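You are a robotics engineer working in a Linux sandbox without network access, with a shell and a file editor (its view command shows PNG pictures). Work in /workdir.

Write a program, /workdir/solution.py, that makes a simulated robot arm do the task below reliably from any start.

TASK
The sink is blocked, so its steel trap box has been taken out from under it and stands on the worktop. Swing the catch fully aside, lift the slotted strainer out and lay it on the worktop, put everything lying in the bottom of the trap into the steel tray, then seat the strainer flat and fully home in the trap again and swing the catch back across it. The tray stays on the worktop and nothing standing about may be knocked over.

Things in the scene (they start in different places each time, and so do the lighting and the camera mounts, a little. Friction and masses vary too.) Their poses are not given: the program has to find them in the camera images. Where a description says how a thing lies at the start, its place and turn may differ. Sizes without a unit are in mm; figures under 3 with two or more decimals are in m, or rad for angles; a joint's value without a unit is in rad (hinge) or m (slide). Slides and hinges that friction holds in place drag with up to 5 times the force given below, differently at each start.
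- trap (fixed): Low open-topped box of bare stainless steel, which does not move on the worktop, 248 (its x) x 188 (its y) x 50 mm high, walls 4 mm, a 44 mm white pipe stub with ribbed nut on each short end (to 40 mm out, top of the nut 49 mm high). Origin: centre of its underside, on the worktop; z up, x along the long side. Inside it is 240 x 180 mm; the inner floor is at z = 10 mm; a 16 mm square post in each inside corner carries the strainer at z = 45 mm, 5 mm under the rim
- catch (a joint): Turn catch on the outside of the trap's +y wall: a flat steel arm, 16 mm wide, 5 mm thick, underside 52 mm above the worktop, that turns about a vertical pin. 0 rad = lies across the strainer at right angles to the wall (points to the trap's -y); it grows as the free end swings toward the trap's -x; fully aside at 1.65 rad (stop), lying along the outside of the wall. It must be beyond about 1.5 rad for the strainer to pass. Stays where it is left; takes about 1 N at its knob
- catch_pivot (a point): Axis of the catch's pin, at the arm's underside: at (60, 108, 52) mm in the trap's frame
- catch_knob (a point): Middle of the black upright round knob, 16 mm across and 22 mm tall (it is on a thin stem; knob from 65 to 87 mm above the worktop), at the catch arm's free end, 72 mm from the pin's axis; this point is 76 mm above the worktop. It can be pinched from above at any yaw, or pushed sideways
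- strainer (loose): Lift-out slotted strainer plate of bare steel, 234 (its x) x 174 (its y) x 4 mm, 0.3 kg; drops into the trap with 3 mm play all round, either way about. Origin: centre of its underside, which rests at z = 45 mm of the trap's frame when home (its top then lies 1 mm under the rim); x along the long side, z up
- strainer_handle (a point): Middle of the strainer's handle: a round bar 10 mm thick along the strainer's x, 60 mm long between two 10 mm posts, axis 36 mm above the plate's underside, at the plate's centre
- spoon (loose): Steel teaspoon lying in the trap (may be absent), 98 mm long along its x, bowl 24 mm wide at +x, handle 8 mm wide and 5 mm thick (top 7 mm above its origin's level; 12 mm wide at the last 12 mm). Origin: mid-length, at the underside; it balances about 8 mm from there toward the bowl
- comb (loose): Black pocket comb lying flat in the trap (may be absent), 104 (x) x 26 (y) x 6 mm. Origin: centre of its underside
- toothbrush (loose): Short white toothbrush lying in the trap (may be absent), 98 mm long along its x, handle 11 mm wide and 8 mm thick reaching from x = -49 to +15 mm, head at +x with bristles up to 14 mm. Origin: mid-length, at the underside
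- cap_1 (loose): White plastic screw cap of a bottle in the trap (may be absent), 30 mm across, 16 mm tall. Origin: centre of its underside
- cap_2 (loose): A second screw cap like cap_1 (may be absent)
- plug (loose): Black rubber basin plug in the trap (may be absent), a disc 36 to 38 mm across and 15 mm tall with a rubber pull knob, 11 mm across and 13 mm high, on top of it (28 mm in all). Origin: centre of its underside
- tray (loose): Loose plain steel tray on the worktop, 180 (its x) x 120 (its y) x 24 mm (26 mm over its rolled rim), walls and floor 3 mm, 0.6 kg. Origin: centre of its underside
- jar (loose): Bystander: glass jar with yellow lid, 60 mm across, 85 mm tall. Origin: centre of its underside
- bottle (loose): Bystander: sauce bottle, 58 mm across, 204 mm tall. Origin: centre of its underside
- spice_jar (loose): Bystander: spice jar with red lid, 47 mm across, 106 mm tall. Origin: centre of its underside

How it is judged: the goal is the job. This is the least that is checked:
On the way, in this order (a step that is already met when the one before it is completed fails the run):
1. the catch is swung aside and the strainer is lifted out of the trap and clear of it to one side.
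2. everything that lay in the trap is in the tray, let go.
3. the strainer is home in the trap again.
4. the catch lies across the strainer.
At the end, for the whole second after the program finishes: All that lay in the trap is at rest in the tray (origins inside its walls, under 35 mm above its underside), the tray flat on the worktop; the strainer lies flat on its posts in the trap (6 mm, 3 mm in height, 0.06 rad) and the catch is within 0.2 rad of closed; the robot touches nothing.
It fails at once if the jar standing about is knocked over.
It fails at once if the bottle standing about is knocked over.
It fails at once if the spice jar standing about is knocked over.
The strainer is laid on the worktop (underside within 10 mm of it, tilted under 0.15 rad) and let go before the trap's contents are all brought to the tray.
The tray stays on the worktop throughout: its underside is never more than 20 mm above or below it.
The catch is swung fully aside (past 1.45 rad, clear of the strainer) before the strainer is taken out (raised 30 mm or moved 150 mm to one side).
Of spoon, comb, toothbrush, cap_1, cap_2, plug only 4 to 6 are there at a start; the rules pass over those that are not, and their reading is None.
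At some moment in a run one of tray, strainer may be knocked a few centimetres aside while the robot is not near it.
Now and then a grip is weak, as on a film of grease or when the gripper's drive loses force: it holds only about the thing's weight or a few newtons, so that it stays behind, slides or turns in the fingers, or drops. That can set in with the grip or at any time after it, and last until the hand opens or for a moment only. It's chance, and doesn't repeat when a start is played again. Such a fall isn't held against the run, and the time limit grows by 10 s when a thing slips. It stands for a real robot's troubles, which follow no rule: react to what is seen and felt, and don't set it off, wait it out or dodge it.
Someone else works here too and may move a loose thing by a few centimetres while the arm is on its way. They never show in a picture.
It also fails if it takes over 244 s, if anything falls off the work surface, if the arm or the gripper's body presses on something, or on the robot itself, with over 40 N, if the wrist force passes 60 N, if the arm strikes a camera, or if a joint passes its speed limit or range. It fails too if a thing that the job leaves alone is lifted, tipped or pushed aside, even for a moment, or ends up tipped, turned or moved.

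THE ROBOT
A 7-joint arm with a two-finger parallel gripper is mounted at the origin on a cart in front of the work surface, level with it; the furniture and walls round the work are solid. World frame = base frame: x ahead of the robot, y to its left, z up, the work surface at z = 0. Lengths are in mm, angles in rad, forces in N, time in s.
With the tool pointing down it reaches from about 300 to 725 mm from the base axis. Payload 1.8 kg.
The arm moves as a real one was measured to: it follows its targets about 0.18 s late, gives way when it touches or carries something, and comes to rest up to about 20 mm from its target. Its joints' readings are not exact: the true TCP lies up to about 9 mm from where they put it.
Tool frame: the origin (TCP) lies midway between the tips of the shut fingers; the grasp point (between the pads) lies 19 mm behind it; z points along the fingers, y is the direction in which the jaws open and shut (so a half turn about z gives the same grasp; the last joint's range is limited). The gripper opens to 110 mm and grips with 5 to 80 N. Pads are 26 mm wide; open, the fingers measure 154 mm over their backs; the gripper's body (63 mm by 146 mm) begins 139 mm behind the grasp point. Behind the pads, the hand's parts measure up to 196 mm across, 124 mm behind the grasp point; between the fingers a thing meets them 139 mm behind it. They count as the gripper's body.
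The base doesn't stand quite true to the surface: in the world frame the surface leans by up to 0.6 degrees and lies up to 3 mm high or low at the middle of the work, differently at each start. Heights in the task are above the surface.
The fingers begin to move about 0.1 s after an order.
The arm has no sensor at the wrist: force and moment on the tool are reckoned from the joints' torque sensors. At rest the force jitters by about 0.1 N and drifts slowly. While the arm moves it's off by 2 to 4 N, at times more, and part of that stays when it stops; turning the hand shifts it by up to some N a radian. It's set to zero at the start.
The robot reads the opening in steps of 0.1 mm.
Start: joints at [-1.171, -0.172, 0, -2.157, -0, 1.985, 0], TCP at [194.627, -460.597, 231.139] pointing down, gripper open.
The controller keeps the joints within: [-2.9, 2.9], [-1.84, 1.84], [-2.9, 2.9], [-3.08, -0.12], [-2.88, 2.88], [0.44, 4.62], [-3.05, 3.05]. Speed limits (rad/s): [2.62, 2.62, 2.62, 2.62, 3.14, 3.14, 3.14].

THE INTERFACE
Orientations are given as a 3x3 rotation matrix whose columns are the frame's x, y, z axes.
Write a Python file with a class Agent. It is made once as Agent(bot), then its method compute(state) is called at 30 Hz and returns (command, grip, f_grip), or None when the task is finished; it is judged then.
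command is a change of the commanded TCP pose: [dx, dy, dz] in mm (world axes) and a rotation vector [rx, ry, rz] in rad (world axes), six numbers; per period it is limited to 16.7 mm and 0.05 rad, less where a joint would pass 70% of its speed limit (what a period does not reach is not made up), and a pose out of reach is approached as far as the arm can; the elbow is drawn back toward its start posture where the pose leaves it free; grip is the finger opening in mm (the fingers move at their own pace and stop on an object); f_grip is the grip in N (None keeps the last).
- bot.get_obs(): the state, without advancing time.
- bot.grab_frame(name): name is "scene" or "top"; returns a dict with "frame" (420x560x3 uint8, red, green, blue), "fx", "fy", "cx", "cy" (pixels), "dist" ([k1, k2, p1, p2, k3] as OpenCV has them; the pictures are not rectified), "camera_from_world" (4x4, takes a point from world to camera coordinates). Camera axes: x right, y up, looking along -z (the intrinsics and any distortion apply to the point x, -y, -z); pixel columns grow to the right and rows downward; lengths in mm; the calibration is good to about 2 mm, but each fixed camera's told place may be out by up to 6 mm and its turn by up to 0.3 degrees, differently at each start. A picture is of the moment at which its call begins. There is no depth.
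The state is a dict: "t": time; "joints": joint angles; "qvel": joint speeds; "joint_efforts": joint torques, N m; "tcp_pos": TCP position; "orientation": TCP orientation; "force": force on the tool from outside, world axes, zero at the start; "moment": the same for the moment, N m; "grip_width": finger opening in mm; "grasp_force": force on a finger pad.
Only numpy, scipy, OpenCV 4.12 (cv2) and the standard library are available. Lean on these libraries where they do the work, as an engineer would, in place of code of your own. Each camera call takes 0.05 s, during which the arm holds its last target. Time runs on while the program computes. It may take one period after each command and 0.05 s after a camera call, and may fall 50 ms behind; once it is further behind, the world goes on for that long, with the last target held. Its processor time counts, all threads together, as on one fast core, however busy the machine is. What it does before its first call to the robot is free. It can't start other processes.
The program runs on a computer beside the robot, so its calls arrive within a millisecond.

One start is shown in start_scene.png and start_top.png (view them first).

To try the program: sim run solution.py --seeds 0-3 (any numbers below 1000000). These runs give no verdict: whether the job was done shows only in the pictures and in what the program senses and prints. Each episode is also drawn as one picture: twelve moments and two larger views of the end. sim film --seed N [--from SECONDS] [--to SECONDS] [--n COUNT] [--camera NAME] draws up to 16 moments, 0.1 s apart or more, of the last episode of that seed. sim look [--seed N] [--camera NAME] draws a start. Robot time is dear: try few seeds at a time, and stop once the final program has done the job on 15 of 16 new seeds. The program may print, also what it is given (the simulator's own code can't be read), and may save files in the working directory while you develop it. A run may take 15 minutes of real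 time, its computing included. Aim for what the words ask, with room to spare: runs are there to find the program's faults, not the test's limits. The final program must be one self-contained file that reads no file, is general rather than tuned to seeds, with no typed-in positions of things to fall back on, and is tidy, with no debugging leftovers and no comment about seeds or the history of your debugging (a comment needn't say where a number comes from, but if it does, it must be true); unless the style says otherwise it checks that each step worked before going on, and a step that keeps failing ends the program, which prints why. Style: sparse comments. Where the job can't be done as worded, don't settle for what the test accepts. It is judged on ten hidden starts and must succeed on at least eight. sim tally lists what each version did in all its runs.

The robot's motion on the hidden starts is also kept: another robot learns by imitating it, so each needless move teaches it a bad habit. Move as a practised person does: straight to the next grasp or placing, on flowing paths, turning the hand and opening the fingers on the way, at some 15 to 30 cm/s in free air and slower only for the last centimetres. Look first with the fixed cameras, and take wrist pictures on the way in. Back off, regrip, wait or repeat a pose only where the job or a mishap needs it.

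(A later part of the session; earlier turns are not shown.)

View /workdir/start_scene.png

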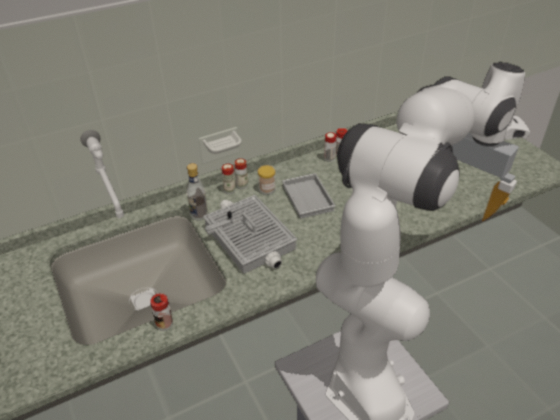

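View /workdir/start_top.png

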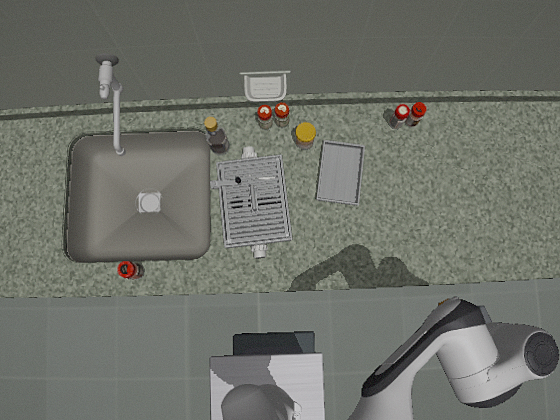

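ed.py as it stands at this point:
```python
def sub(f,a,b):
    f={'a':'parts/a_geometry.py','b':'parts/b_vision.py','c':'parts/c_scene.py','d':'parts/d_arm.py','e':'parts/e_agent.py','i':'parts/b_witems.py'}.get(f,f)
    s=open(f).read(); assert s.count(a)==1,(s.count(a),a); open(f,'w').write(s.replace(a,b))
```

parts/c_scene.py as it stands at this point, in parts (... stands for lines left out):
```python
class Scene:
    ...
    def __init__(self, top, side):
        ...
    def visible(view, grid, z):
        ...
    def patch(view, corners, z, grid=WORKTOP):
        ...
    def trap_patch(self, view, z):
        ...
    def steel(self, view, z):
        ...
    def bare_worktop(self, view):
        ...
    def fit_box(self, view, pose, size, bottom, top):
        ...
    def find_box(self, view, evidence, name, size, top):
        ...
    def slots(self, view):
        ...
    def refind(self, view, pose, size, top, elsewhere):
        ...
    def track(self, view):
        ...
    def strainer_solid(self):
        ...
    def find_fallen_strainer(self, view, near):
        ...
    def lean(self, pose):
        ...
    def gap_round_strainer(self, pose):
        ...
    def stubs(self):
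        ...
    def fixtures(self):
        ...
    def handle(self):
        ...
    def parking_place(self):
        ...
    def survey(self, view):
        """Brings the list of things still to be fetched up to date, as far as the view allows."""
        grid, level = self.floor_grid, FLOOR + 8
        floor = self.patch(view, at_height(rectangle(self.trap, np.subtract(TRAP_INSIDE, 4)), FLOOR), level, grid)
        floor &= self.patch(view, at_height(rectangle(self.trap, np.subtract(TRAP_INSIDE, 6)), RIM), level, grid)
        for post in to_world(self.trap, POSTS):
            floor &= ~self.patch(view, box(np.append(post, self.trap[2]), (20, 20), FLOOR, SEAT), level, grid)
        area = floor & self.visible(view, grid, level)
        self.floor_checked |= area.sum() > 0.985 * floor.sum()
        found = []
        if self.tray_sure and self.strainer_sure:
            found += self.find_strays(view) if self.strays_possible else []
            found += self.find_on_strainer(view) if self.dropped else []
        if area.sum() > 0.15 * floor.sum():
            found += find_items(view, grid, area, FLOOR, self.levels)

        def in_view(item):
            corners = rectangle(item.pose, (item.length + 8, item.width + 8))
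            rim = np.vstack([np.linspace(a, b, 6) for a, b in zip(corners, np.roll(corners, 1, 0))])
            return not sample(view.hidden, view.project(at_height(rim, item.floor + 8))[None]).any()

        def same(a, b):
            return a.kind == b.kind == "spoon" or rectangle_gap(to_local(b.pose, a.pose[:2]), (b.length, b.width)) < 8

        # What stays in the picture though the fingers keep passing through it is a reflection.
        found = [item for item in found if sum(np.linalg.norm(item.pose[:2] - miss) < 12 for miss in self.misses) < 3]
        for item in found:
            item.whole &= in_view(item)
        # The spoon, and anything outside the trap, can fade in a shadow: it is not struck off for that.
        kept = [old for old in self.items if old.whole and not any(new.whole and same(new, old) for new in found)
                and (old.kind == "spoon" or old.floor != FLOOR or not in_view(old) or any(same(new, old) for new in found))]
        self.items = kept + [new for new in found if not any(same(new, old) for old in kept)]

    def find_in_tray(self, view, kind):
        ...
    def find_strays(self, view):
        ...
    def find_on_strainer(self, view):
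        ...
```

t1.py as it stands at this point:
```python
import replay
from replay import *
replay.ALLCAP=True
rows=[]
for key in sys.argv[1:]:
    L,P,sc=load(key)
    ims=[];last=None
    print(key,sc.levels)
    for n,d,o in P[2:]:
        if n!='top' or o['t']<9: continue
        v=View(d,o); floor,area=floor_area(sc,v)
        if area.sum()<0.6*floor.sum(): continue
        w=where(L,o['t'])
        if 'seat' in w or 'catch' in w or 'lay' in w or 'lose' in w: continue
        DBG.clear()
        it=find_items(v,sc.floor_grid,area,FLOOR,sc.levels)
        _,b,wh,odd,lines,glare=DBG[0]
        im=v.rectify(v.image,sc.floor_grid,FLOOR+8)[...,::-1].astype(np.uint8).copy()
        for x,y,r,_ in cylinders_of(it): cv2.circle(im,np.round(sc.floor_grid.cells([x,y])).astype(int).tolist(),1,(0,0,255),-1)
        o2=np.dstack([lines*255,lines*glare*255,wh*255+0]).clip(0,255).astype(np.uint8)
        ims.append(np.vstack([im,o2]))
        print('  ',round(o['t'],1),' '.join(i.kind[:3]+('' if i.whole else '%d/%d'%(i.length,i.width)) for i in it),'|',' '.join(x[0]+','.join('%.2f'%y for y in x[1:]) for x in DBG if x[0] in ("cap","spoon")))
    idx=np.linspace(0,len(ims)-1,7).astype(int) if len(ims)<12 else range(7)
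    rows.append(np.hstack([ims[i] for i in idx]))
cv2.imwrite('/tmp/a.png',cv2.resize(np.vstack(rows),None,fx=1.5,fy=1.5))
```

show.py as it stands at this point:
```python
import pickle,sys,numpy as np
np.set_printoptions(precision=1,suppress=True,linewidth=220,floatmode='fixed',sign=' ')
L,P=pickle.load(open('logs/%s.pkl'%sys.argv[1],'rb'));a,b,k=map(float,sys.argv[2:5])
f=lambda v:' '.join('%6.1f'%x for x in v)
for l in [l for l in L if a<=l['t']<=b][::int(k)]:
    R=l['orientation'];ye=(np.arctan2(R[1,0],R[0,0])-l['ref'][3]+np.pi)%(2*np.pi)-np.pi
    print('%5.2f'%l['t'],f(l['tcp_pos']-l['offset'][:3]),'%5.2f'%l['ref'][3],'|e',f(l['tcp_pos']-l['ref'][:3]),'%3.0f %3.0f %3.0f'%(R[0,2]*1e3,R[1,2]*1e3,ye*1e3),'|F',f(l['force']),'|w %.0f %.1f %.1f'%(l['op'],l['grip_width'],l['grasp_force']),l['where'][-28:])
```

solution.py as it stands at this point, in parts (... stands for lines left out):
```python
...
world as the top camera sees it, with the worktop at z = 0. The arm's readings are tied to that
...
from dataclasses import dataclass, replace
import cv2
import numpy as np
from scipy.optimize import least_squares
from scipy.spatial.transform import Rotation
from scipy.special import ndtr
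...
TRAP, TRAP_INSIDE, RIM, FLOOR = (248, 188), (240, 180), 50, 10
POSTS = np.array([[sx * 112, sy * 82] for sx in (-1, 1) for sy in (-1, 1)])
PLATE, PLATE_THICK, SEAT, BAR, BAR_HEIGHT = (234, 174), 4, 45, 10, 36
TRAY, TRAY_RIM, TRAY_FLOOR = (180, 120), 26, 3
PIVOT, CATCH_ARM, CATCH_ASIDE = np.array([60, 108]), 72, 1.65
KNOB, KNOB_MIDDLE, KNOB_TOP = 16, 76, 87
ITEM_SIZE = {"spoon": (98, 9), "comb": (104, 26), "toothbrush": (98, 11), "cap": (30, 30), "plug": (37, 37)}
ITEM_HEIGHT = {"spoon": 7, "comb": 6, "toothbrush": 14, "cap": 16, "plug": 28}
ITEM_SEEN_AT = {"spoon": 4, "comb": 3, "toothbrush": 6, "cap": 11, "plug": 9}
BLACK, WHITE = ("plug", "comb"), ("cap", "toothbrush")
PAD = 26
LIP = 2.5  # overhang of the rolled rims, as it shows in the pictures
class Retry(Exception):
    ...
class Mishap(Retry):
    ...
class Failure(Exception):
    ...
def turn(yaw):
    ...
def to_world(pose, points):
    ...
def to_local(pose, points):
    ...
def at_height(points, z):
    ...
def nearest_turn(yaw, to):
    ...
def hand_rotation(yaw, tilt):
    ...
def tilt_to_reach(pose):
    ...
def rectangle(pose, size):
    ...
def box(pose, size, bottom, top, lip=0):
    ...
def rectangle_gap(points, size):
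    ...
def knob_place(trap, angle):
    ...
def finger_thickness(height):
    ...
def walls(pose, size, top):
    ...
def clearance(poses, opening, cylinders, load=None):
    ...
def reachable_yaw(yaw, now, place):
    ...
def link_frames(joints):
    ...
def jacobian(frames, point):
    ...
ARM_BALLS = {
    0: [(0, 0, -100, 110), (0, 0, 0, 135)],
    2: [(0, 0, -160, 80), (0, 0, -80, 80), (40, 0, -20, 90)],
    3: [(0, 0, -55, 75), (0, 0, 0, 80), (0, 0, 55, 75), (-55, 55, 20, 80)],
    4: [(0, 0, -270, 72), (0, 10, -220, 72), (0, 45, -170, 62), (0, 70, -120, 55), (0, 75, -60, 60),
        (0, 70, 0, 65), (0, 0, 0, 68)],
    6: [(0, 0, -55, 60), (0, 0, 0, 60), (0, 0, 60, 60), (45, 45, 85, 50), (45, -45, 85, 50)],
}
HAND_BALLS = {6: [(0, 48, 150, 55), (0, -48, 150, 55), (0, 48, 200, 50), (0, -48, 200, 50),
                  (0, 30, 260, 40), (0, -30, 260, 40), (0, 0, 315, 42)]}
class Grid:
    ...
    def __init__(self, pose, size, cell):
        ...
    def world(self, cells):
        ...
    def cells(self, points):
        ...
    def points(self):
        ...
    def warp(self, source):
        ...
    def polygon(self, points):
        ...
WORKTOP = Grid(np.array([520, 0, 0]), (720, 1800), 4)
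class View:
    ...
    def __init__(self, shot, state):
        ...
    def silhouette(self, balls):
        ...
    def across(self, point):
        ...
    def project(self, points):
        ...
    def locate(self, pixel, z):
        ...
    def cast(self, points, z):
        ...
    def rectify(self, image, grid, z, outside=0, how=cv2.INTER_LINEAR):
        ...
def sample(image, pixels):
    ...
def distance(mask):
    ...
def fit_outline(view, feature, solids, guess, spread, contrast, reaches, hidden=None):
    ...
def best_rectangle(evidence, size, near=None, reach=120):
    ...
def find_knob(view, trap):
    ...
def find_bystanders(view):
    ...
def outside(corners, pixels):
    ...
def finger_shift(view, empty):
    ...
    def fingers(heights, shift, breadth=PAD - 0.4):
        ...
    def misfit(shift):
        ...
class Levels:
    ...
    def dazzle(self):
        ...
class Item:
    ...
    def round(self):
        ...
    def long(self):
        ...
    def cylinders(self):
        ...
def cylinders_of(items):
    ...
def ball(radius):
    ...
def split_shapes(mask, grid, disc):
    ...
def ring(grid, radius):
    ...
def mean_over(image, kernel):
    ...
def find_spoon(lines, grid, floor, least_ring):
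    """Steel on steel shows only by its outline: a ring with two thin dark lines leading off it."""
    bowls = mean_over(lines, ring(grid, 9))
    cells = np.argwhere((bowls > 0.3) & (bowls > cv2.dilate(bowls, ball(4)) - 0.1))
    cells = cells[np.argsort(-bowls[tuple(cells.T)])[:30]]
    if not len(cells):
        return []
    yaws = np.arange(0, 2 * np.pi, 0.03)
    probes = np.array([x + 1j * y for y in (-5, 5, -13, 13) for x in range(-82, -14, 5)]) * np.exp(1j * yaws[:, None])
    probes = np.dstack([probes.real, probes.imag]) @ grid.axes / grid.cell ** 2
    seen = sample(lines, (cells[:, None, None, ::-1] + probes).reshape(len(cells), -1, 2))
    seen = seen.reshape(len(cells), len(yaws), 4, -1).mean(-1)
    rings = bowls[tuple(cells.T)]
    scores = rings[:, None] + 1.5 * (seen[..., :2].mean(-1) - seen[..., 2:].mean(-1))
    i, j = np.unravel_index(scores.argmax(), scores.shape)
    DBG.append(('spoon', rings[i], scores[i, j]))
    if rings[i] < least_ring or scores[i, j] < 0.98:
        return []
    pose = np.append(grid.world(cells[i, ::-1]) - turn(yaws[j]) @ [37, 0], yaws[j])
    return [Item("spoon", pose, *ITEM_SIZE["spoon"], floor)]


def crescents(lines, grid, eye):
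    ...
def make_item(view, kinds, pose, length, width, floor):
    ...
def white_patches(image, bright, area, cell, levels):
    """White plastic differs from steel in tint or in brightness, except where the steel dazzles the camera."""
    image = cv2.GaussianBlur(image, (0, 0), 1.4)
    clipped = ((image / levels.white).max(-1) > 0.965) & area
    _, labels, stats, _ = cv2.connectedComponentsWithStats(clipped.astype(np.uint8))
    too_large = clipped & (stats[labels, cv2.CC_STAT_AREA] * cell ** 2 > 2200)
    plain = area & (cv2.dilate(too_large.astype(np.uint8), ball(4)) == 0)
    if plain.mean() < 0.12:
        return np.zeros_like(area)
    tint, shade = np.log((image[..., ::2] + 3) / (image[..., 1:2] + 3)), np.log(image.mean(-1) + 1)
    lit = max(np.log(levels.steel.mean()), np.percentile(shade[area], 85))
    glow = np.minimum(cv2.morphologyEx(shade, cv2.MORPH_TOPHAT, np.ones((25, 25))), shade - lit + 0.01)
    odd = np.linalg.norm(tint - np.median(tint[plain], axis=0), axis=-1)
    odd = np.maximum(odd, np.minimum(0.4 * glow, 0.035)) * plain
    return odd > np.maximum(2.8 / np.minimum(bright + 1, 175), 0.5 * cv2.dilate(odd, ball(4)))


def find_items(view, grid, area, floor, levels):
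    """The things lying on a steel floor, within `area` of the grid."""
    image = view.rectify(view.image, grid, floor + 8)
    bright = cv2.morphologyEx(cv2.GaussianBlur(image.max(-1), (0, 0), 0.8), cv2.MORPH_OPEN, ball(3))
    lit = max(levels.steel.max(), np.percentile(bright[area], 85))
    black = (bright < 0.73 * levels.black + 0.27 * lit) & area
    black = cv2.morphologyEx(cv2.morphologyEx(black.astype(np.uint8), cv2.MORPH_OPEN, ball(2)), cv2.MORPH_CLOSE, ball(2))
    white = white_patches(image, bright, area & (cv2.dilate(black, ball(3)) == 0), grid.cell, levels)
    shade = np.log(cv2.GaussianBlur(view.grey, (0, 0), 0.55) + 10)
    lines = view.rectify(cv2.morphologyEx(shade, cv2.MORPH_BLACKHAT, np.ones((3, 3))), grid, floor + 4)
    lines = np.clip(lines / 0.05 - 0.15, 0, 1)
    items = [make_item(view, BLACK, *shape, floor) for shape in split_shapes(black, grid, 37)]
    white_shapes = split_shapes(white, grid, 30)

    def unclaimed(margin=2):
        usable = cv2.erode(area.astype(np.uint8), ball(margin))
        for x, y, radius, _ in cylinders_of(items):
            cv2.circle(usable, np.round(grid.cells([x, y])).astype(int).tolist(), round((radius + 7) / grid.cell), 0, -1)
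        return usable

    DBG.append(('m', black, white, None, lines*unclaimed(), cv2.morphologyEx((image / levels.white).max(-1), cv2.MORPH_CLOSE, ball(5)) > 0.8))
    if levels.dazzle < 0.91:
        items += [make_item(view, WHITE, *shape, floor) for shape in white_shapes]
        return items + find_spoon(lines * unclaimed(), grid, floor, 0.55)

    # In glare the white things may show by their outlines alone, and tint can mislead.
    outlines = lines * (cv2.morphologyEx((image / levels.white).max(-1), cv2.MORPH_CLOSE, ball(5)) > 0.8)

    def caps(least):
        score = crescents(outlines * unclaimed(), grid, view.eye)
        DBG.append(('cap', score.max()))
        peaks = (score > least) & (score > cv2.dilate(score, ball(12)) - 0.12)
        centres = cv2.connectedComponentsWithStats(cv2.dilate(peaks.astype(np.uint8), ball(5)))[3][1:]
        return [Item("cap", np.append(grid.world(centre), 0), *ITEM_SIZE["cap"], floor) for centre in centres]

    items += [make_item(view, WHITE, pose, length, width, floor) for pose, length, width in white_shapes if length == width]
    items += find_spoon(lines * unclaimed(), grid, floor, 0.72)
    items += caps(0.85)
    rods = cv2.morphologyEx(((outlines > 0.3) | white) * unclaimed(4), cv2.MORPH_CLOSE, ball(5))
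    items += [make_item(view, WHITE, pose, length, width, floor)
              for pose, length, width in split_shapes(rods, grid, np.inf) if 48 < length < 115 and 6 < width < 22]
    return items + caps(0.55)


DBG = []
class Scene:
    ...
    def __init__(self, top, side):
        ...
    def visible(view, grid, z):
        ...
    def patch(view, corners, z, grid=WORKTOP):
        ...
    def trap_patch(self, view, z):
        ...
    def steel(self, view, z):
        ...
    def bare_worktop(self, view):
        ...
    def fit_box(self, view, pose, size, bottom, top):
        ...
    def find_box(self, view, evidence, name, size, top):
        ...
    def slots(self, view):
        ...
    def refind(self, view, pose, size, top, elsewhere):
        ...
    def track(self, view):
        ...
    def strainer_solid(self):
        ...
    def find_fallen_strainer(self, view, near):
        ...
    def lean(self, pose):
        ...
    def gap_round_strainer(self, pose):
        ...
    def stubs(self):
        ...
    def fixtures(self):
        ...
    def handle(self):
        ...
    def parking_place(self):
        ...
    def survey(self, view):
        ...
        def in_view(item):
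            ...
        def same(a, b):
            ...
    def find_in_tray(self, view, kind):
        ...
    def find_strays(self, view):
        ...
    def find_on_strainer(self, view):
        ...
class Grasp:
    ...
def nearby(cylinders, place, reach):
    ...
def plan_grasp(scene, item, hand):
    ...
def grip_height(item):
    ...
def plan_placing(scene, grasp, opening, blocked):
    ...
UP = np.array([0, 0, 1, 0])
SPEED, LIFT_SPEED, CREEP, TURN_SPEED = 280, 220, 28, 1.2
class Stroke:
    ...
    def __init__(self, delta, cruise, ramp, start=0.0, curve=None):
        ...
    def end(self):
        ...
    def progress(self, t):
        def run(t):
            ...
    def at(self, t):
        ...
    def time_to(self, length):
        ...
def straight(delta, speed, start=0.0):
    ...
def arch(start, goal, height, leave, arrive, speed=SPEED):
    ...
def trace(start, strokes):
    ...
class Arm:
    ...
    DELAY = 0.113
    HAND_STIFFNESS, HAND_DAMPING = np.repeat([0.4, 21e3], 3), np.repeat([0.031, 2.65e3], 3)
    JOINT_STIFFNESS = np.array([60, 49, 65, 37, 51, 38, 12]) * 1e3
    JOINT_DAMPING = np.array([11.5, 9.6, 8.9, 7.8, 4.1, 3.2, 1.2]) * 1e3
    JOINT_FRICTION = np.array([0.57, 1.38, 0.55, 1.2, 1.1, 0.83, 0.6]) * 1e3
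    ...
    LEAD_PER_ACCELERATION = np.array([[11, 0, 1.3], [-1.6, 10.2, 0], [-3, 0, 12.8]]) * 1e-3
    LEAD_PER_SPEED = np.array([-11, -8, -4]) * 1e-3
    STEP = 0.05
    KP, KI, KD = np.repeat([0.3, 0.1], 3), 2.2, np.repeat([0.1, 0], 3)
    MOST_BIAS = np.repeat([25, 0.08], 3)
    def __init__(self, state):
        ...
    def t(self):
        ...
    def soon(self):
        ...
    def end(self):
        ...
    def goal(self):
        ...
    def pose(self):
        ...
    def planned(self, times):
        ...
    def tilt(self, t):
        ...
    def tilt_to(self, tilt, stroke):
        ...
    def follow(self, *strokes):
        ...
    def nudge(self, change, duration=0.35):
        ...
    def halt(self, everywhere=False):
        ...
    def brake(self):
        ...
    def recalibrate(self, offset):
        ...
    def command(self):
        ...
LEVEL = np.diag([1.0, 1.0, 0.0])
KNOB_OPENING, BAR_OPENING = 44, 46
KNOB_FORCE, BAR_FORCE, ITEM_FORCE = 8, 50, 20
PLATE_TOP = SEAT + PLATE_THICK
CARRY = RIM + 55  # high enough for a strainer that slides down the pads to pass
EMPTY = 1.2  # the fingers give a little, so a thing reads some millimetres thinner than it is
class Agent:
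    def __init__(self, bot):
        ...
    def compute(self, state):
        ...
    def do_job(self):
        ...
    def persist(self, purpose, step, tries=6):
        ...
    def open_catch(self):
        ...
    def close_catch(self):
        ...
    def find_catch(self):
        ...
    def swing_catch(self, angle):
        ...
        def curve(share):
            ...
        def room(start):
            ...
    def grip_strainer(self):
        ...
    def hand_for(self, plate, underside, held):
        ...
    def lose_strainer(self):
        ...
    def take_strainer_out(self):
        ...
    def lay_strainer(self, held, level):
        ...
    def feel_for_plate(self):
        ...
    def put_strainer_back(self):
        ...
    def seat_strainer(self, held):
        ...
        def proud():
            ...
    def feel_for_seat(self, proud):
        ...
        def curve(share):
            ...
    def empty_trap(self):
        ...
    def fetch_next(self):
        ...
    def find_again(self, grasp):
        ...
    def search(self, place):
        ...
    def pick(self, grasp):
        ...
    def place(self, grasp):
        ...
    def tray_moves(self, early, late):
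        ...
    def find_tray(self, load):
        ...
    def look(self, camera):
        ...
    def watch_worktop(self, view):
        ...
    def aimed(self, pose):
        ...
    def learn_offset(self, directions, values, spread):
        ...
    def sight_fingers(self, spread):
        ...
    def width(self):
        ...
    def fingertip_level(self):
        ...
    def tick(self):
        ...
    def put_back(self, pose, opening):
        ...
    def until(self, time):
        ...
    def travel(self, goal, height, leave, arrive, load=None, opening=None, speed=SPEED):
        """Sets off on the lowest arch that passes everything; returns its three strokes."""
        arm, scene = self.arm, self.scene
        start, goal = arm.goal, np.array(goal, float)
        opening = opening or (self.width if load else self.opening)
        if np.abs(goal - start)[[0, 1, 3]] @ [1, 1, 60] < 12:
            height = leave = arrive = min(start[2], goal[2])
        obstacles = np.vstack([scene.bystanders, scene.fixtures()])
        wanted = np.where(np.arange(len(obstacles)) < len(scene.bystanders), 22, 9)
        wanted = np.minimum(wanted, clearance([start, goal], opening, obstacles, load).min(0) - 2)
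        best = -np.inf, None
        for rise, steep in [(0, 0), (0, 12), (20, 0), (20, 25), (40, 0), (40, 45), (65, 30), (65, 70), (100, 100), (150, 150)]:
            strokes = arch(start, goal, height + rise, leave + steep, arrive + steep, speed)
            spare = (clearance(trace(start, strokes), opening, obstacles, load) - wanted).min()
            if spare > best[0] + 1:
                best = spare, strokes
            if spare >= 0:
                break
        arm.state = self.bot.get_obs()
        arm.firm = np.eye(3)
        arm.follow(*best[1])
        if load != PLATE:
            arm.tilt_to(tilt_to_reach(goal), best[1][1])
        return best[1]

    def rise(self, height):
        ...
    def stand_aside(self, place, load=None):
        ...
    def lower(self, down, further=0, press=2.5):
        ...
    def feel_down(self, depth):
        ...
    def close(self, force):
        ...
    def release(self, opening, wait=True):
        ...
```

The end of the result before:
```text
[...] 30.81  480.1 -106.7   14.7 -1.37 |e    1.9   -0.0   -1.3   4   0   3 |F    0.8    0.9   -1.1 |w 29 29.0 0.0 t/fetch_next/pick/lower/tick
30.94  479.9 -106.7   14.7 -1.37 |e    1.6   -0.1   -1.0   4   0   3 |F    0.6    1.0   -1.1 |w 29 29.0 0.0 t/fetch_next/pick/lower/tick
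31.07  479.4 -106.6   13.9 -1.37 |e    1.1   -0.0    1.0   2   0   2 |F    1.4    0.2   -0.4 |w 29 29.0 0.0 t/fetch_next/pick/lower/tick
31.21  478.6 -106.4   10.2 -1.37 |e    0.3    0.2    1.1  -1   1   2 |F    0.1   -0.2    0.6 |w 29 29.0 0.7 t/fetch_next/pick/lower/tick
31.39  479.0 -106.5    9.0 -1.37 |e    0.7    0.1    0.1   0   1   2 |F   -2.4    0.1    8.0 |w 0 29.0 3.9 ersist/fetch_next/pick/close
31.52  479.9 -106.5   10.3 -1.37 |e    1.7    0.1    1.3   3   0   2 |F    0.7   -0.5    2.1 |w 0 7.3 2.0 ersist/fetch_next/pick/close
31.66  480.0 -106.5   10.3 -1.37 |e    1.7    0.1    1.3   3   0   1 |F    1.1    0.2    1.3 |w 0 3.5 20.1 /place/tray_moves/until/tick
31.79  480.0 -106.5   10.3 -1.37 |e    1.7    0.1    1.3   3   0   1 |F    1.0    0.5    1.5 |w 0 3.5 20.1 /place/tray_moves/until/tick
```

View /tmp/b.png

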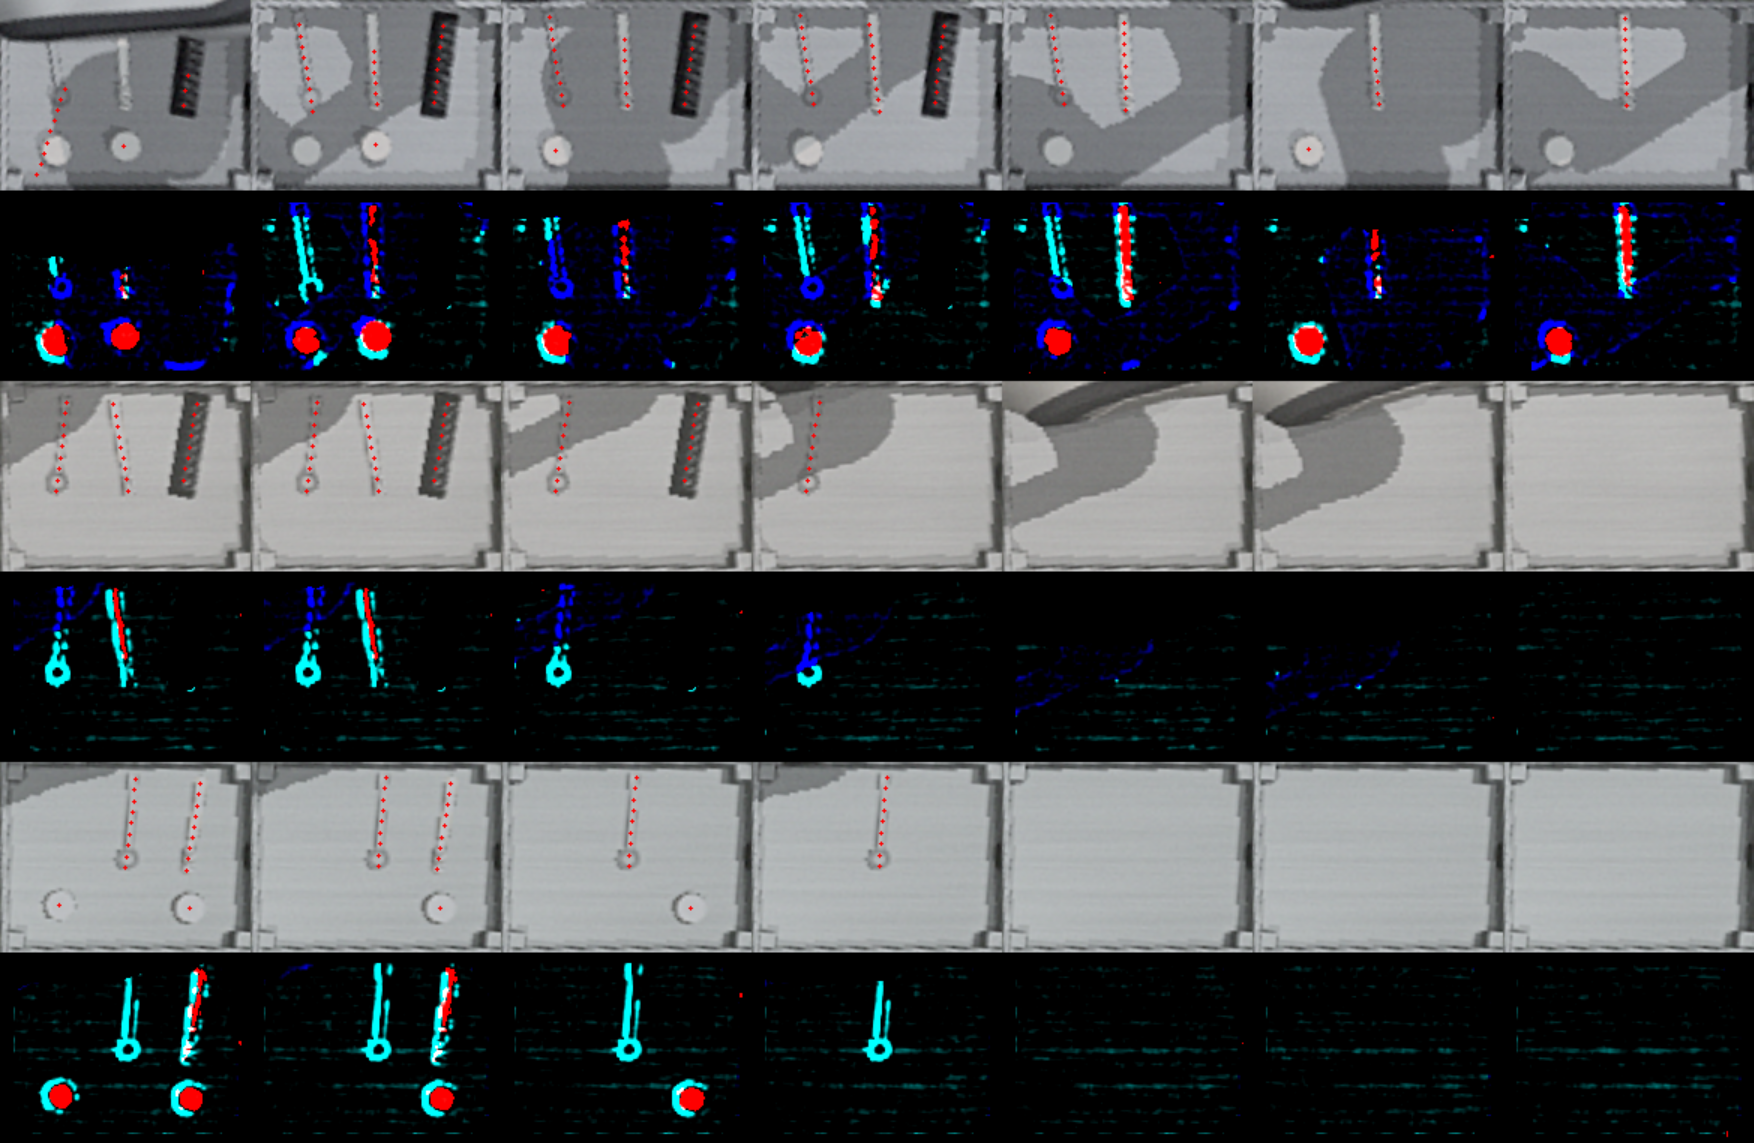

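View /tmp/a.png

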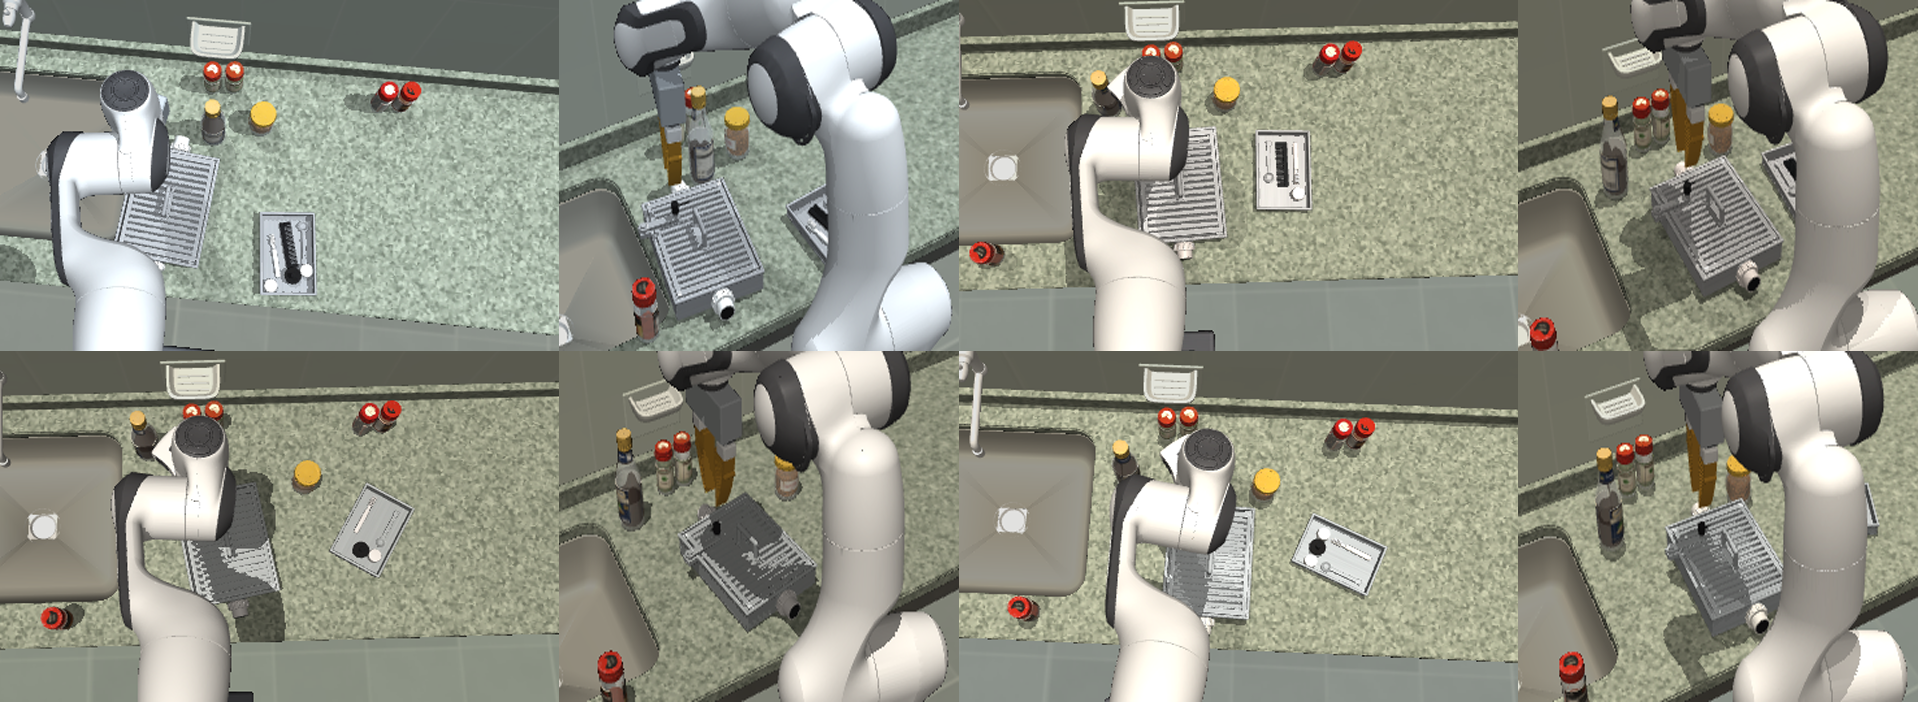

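```bash
cd /workdir; python - <<'E'
from ed import sub
sub('i','''    glow = np.minimum(cv2.morphologyEx(shade, cv2.MORPH_TOPHAT, np.ones((25, 25))), shade - lit + 0.01)
    odd = np.linalg.norm(tint - np.median(tint[plain], axis=0), axis=-1)
    odd = np.maximum(odd, np.minimum(0.4 * glow, 0.035)) * plain
    return odd > np.maximum(2.8 / np.minimum(bright + 1, 175), 0.5 * cv2.dilate(odd, ball(4)))
''','''    glow = cv2.morphologyEx(shade, cv2.MORPH_TOPHAT, np.ones((25, 25)))
    odd = np.linalg.norm(tint - np.median(tint[plain], axis=0), axis=-1) * np.minimum(bright + 1, 175) / 2.8
    # A patch of light is bright too, but it has the steel's tint and is no brighter than lit steel.
    odd = np.maximum(odd + np.minimum(3.5 * glow, 0.35), np.minimum(25 * np.minimum(glow, shade - lit + 0.01), 2)) * plain
    DBG.append(('odd', odd))
    return odd > np.maximum(1, 0.5 * cv2.dilate(odd, ball(4)))
''')
sub('i','''    white_shapes = split_shapes(white, grid, 30)
''','''    white_items = [make_item(view, WHITE, *shape, floor) for shape in split_shapes(white, grid, 30)]
''')
sub('i','''        items += [make_item(view, WHITE, *shape, floor) for shape in white_shapes]
''','''        items += white_items
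''')
sub('i','''    items += [make_item(view, WHITE, pose, length, width, floor) for pose, length, width in white_shapes if length == width]
''','''    items += [item for item in white_items if item.whole]
''')
sub('i','''return [Item("spoon", pose, *ITEM_SIZE["spoon"], floor)]''','''return [Item("spoon", pose, *ITEM_SIZE["spoon"], floor, whole=scores[i, j] > 1.3)]''')
s=open('parts/c_scene.py').read()
a=s.index('        # The spoon, and anything outside'); b=s.index('        self.items = kept +')
s=s[:a]+'''        # Things can fade in a shadow, so one is struck off only when it is seen again, there or elsewhere.
        fresh = [new for new in found if new.whole and not any(same(new, old) for old in self.items)]
        kept = [old for old in self.items if old.whole and not any(new.whole and same(new, old) for new in found)
                and not (in_view(old) and any(new.long == old.long for new in fresh)
                         and not any(same(new, old) for new in found))]
'''+s[b:]
open('parts/c_scene.py','w').write(s)
sub('t1.py',"_,b,wh,odd,lines,glare=DBG[0]","_,b,wh,odd,lines,glare=[x for x in DBG if x[0]=='m'][0]")
E
cat > allit.sh <<'E'
python t1.py $(ls -t logs | sed 's/.pkl//' | head -${1:-30}) 2>&1| sed 's/Levels(.*//;s/|.*//' | awk '/^[0-9]/{printf "\n%s:",$1;next}{$1="";if($0!=p)printf "%s;", $0;p=$0}'
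E
sed -i 's/^    idx=/    if not ims: continue\n    idx=/' t1.py; sh allit.sh; python t1.py 199849 195166 192418 191548 >/dev/null
```

View /tmp/a.png

```text

199849: com53/23 cap cap spo98/9; com cap cap too too; com cap spo too74/10; com cap too spo; cap too spo; cap too64/9; cap too; cap;;
195037: cap cap spo too; too cap spo; cap spo; spo;;
191631: com spo too; com spo; spo;;
192749: cap cap42/9 spo; cap too spo; cap spo; spo;;
190605: plu com spo cap too; com57/22 cap spo98/9; com spo cap too; com spo too; too spo; spo too; spo;;
190071: com83/22 spo cap too; com69/21 cap too; com spo cap too; com spo cap; com cap; cap;;
192418: com cap too; com;;
188634: com cap cap too spo; com cap too spo; com cap too; plu cap too58/18; plu cap too54/17; com cap too; cap too; cap;;
194932: com cap; cap;
195658: com cap cap too spo; com cap cap too; com cap too; com too; com;;
192665: com too cap; com67/24 too; too;;
189697: com spo cap; com spo; com;;
195273: com73/22 cap spo98/9; com cap spo; cap spo; cap;;
198313: com spo cap cap too; spo98/9;;
190789: com82/22 cap too82/11; com63/22 too57/10; com;;
189518: com cap cap too; com cap cap; com cap;
197806: com spo cap too; com cap too; cap too; cap;
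191548: cap cap spo; cap spo; cap;;
192640: com cap cap; com cap; com;;
190734: com cap too spo; com cap spo; cap spo; cap;;
195166: com cap too; com77/22 too; com;;
191857: com cap cap too67/10 spo; com84/21 cap spo; com spo; spo;;
192479: plu com cap cap too spo;
190869: plu cap too spo;
188910: plu com cap cap;
192971: plu com cap too spo;
```

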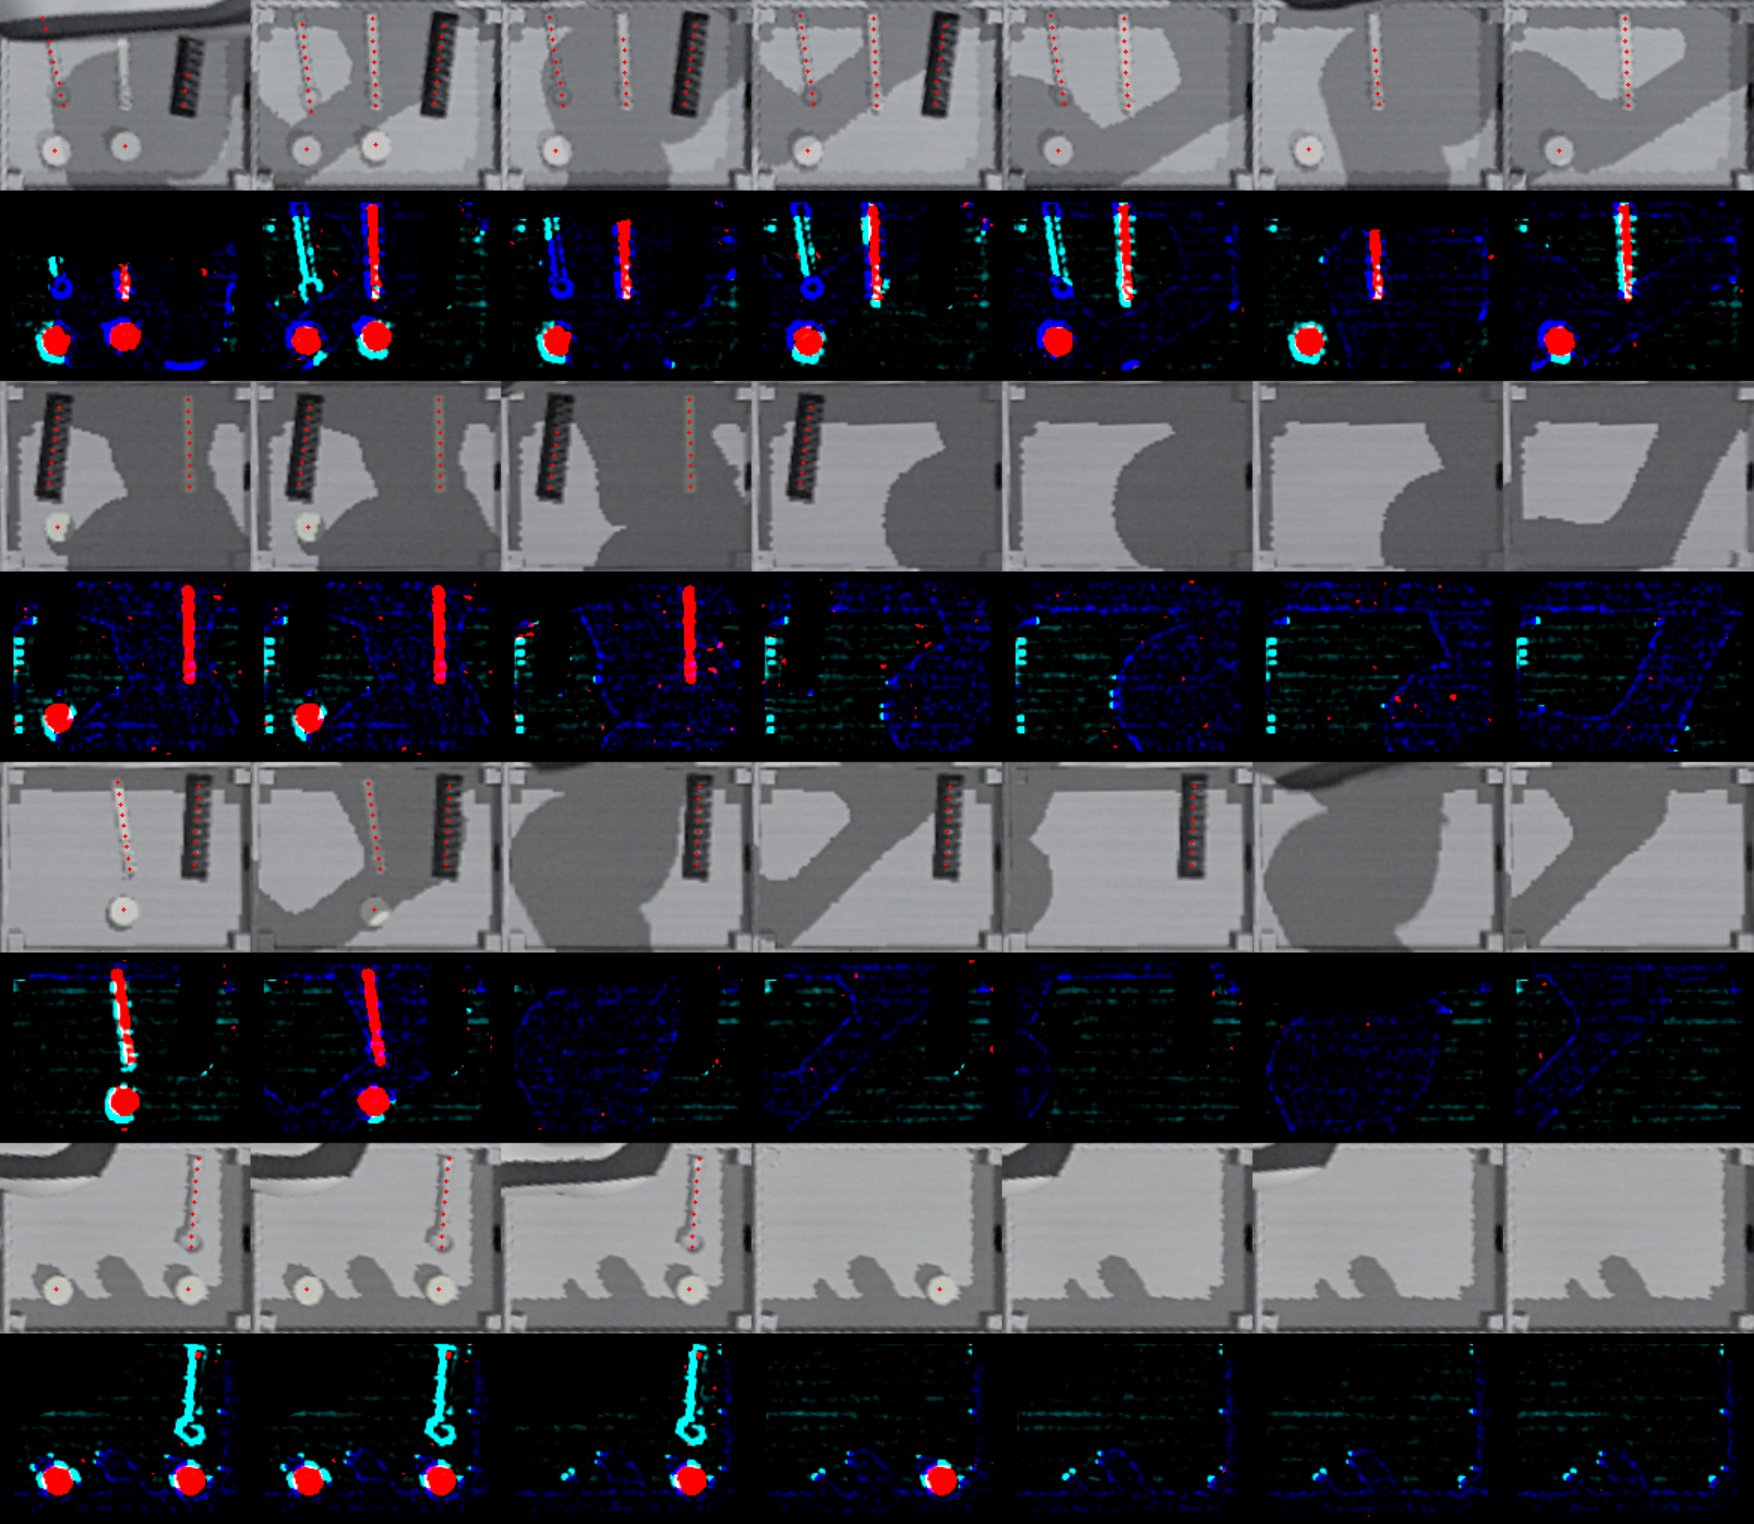

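```bash
cd /workdir; python - <<'E'
from ed import sub
sub('e','''            height = leave = arrive = min(start[2], goal[2])
''','''            height = leave = arrive = goal[2] = min(start[2], goal[2])
''')
E
cat > plot.py <<'E'
import pickle,sys,numpy as np,cv2
L,P=pickle.load(open('logs/%s.pkl'%sys.argv[1],'rb'))
t=np.array([l['t'] for l in L]); p=np.array([l['tcp_pos'] for l in L]); v=np.r_[0,np.linalg.norm(np.diff(p,axis=0),axis=1)/np.diff(t)]
yaw=np.array([l['ref'][3] for l in L]); w=np.array([l['grip_width'] for l in L])
W=1900; im=np.full((900,W,3),255,np.uint8); H=t[-1]/2
for row in (0,1):
    for y,c,s,o in ((v,(0,0,255),1,0),(p[:,2],(255,0,0),1,0),(w,(0,150,0),1,0),(yaw,(150,150,150),50,250)):
        pts=np.c_[(t-row*H)/H*W,440+450*row-y*s-o].astype(np.int32); cv2.polylines(im,[pts],False,c,1,cv2.LINE_AA)
    for k in range(int(t[-1])): cv2.putText(im,str(k),(int((k-row*H)/H*W),448+450*row),0,.35,(0,0,0))
    for h in (150,300): cv2.line(im,(0,440+450*row-h),(W,440+450*row-h),(220,220,220))
cv2.imwrite('/tmp/a.png',im)
E
python plot.py 192749
```

View /tmp/a.png

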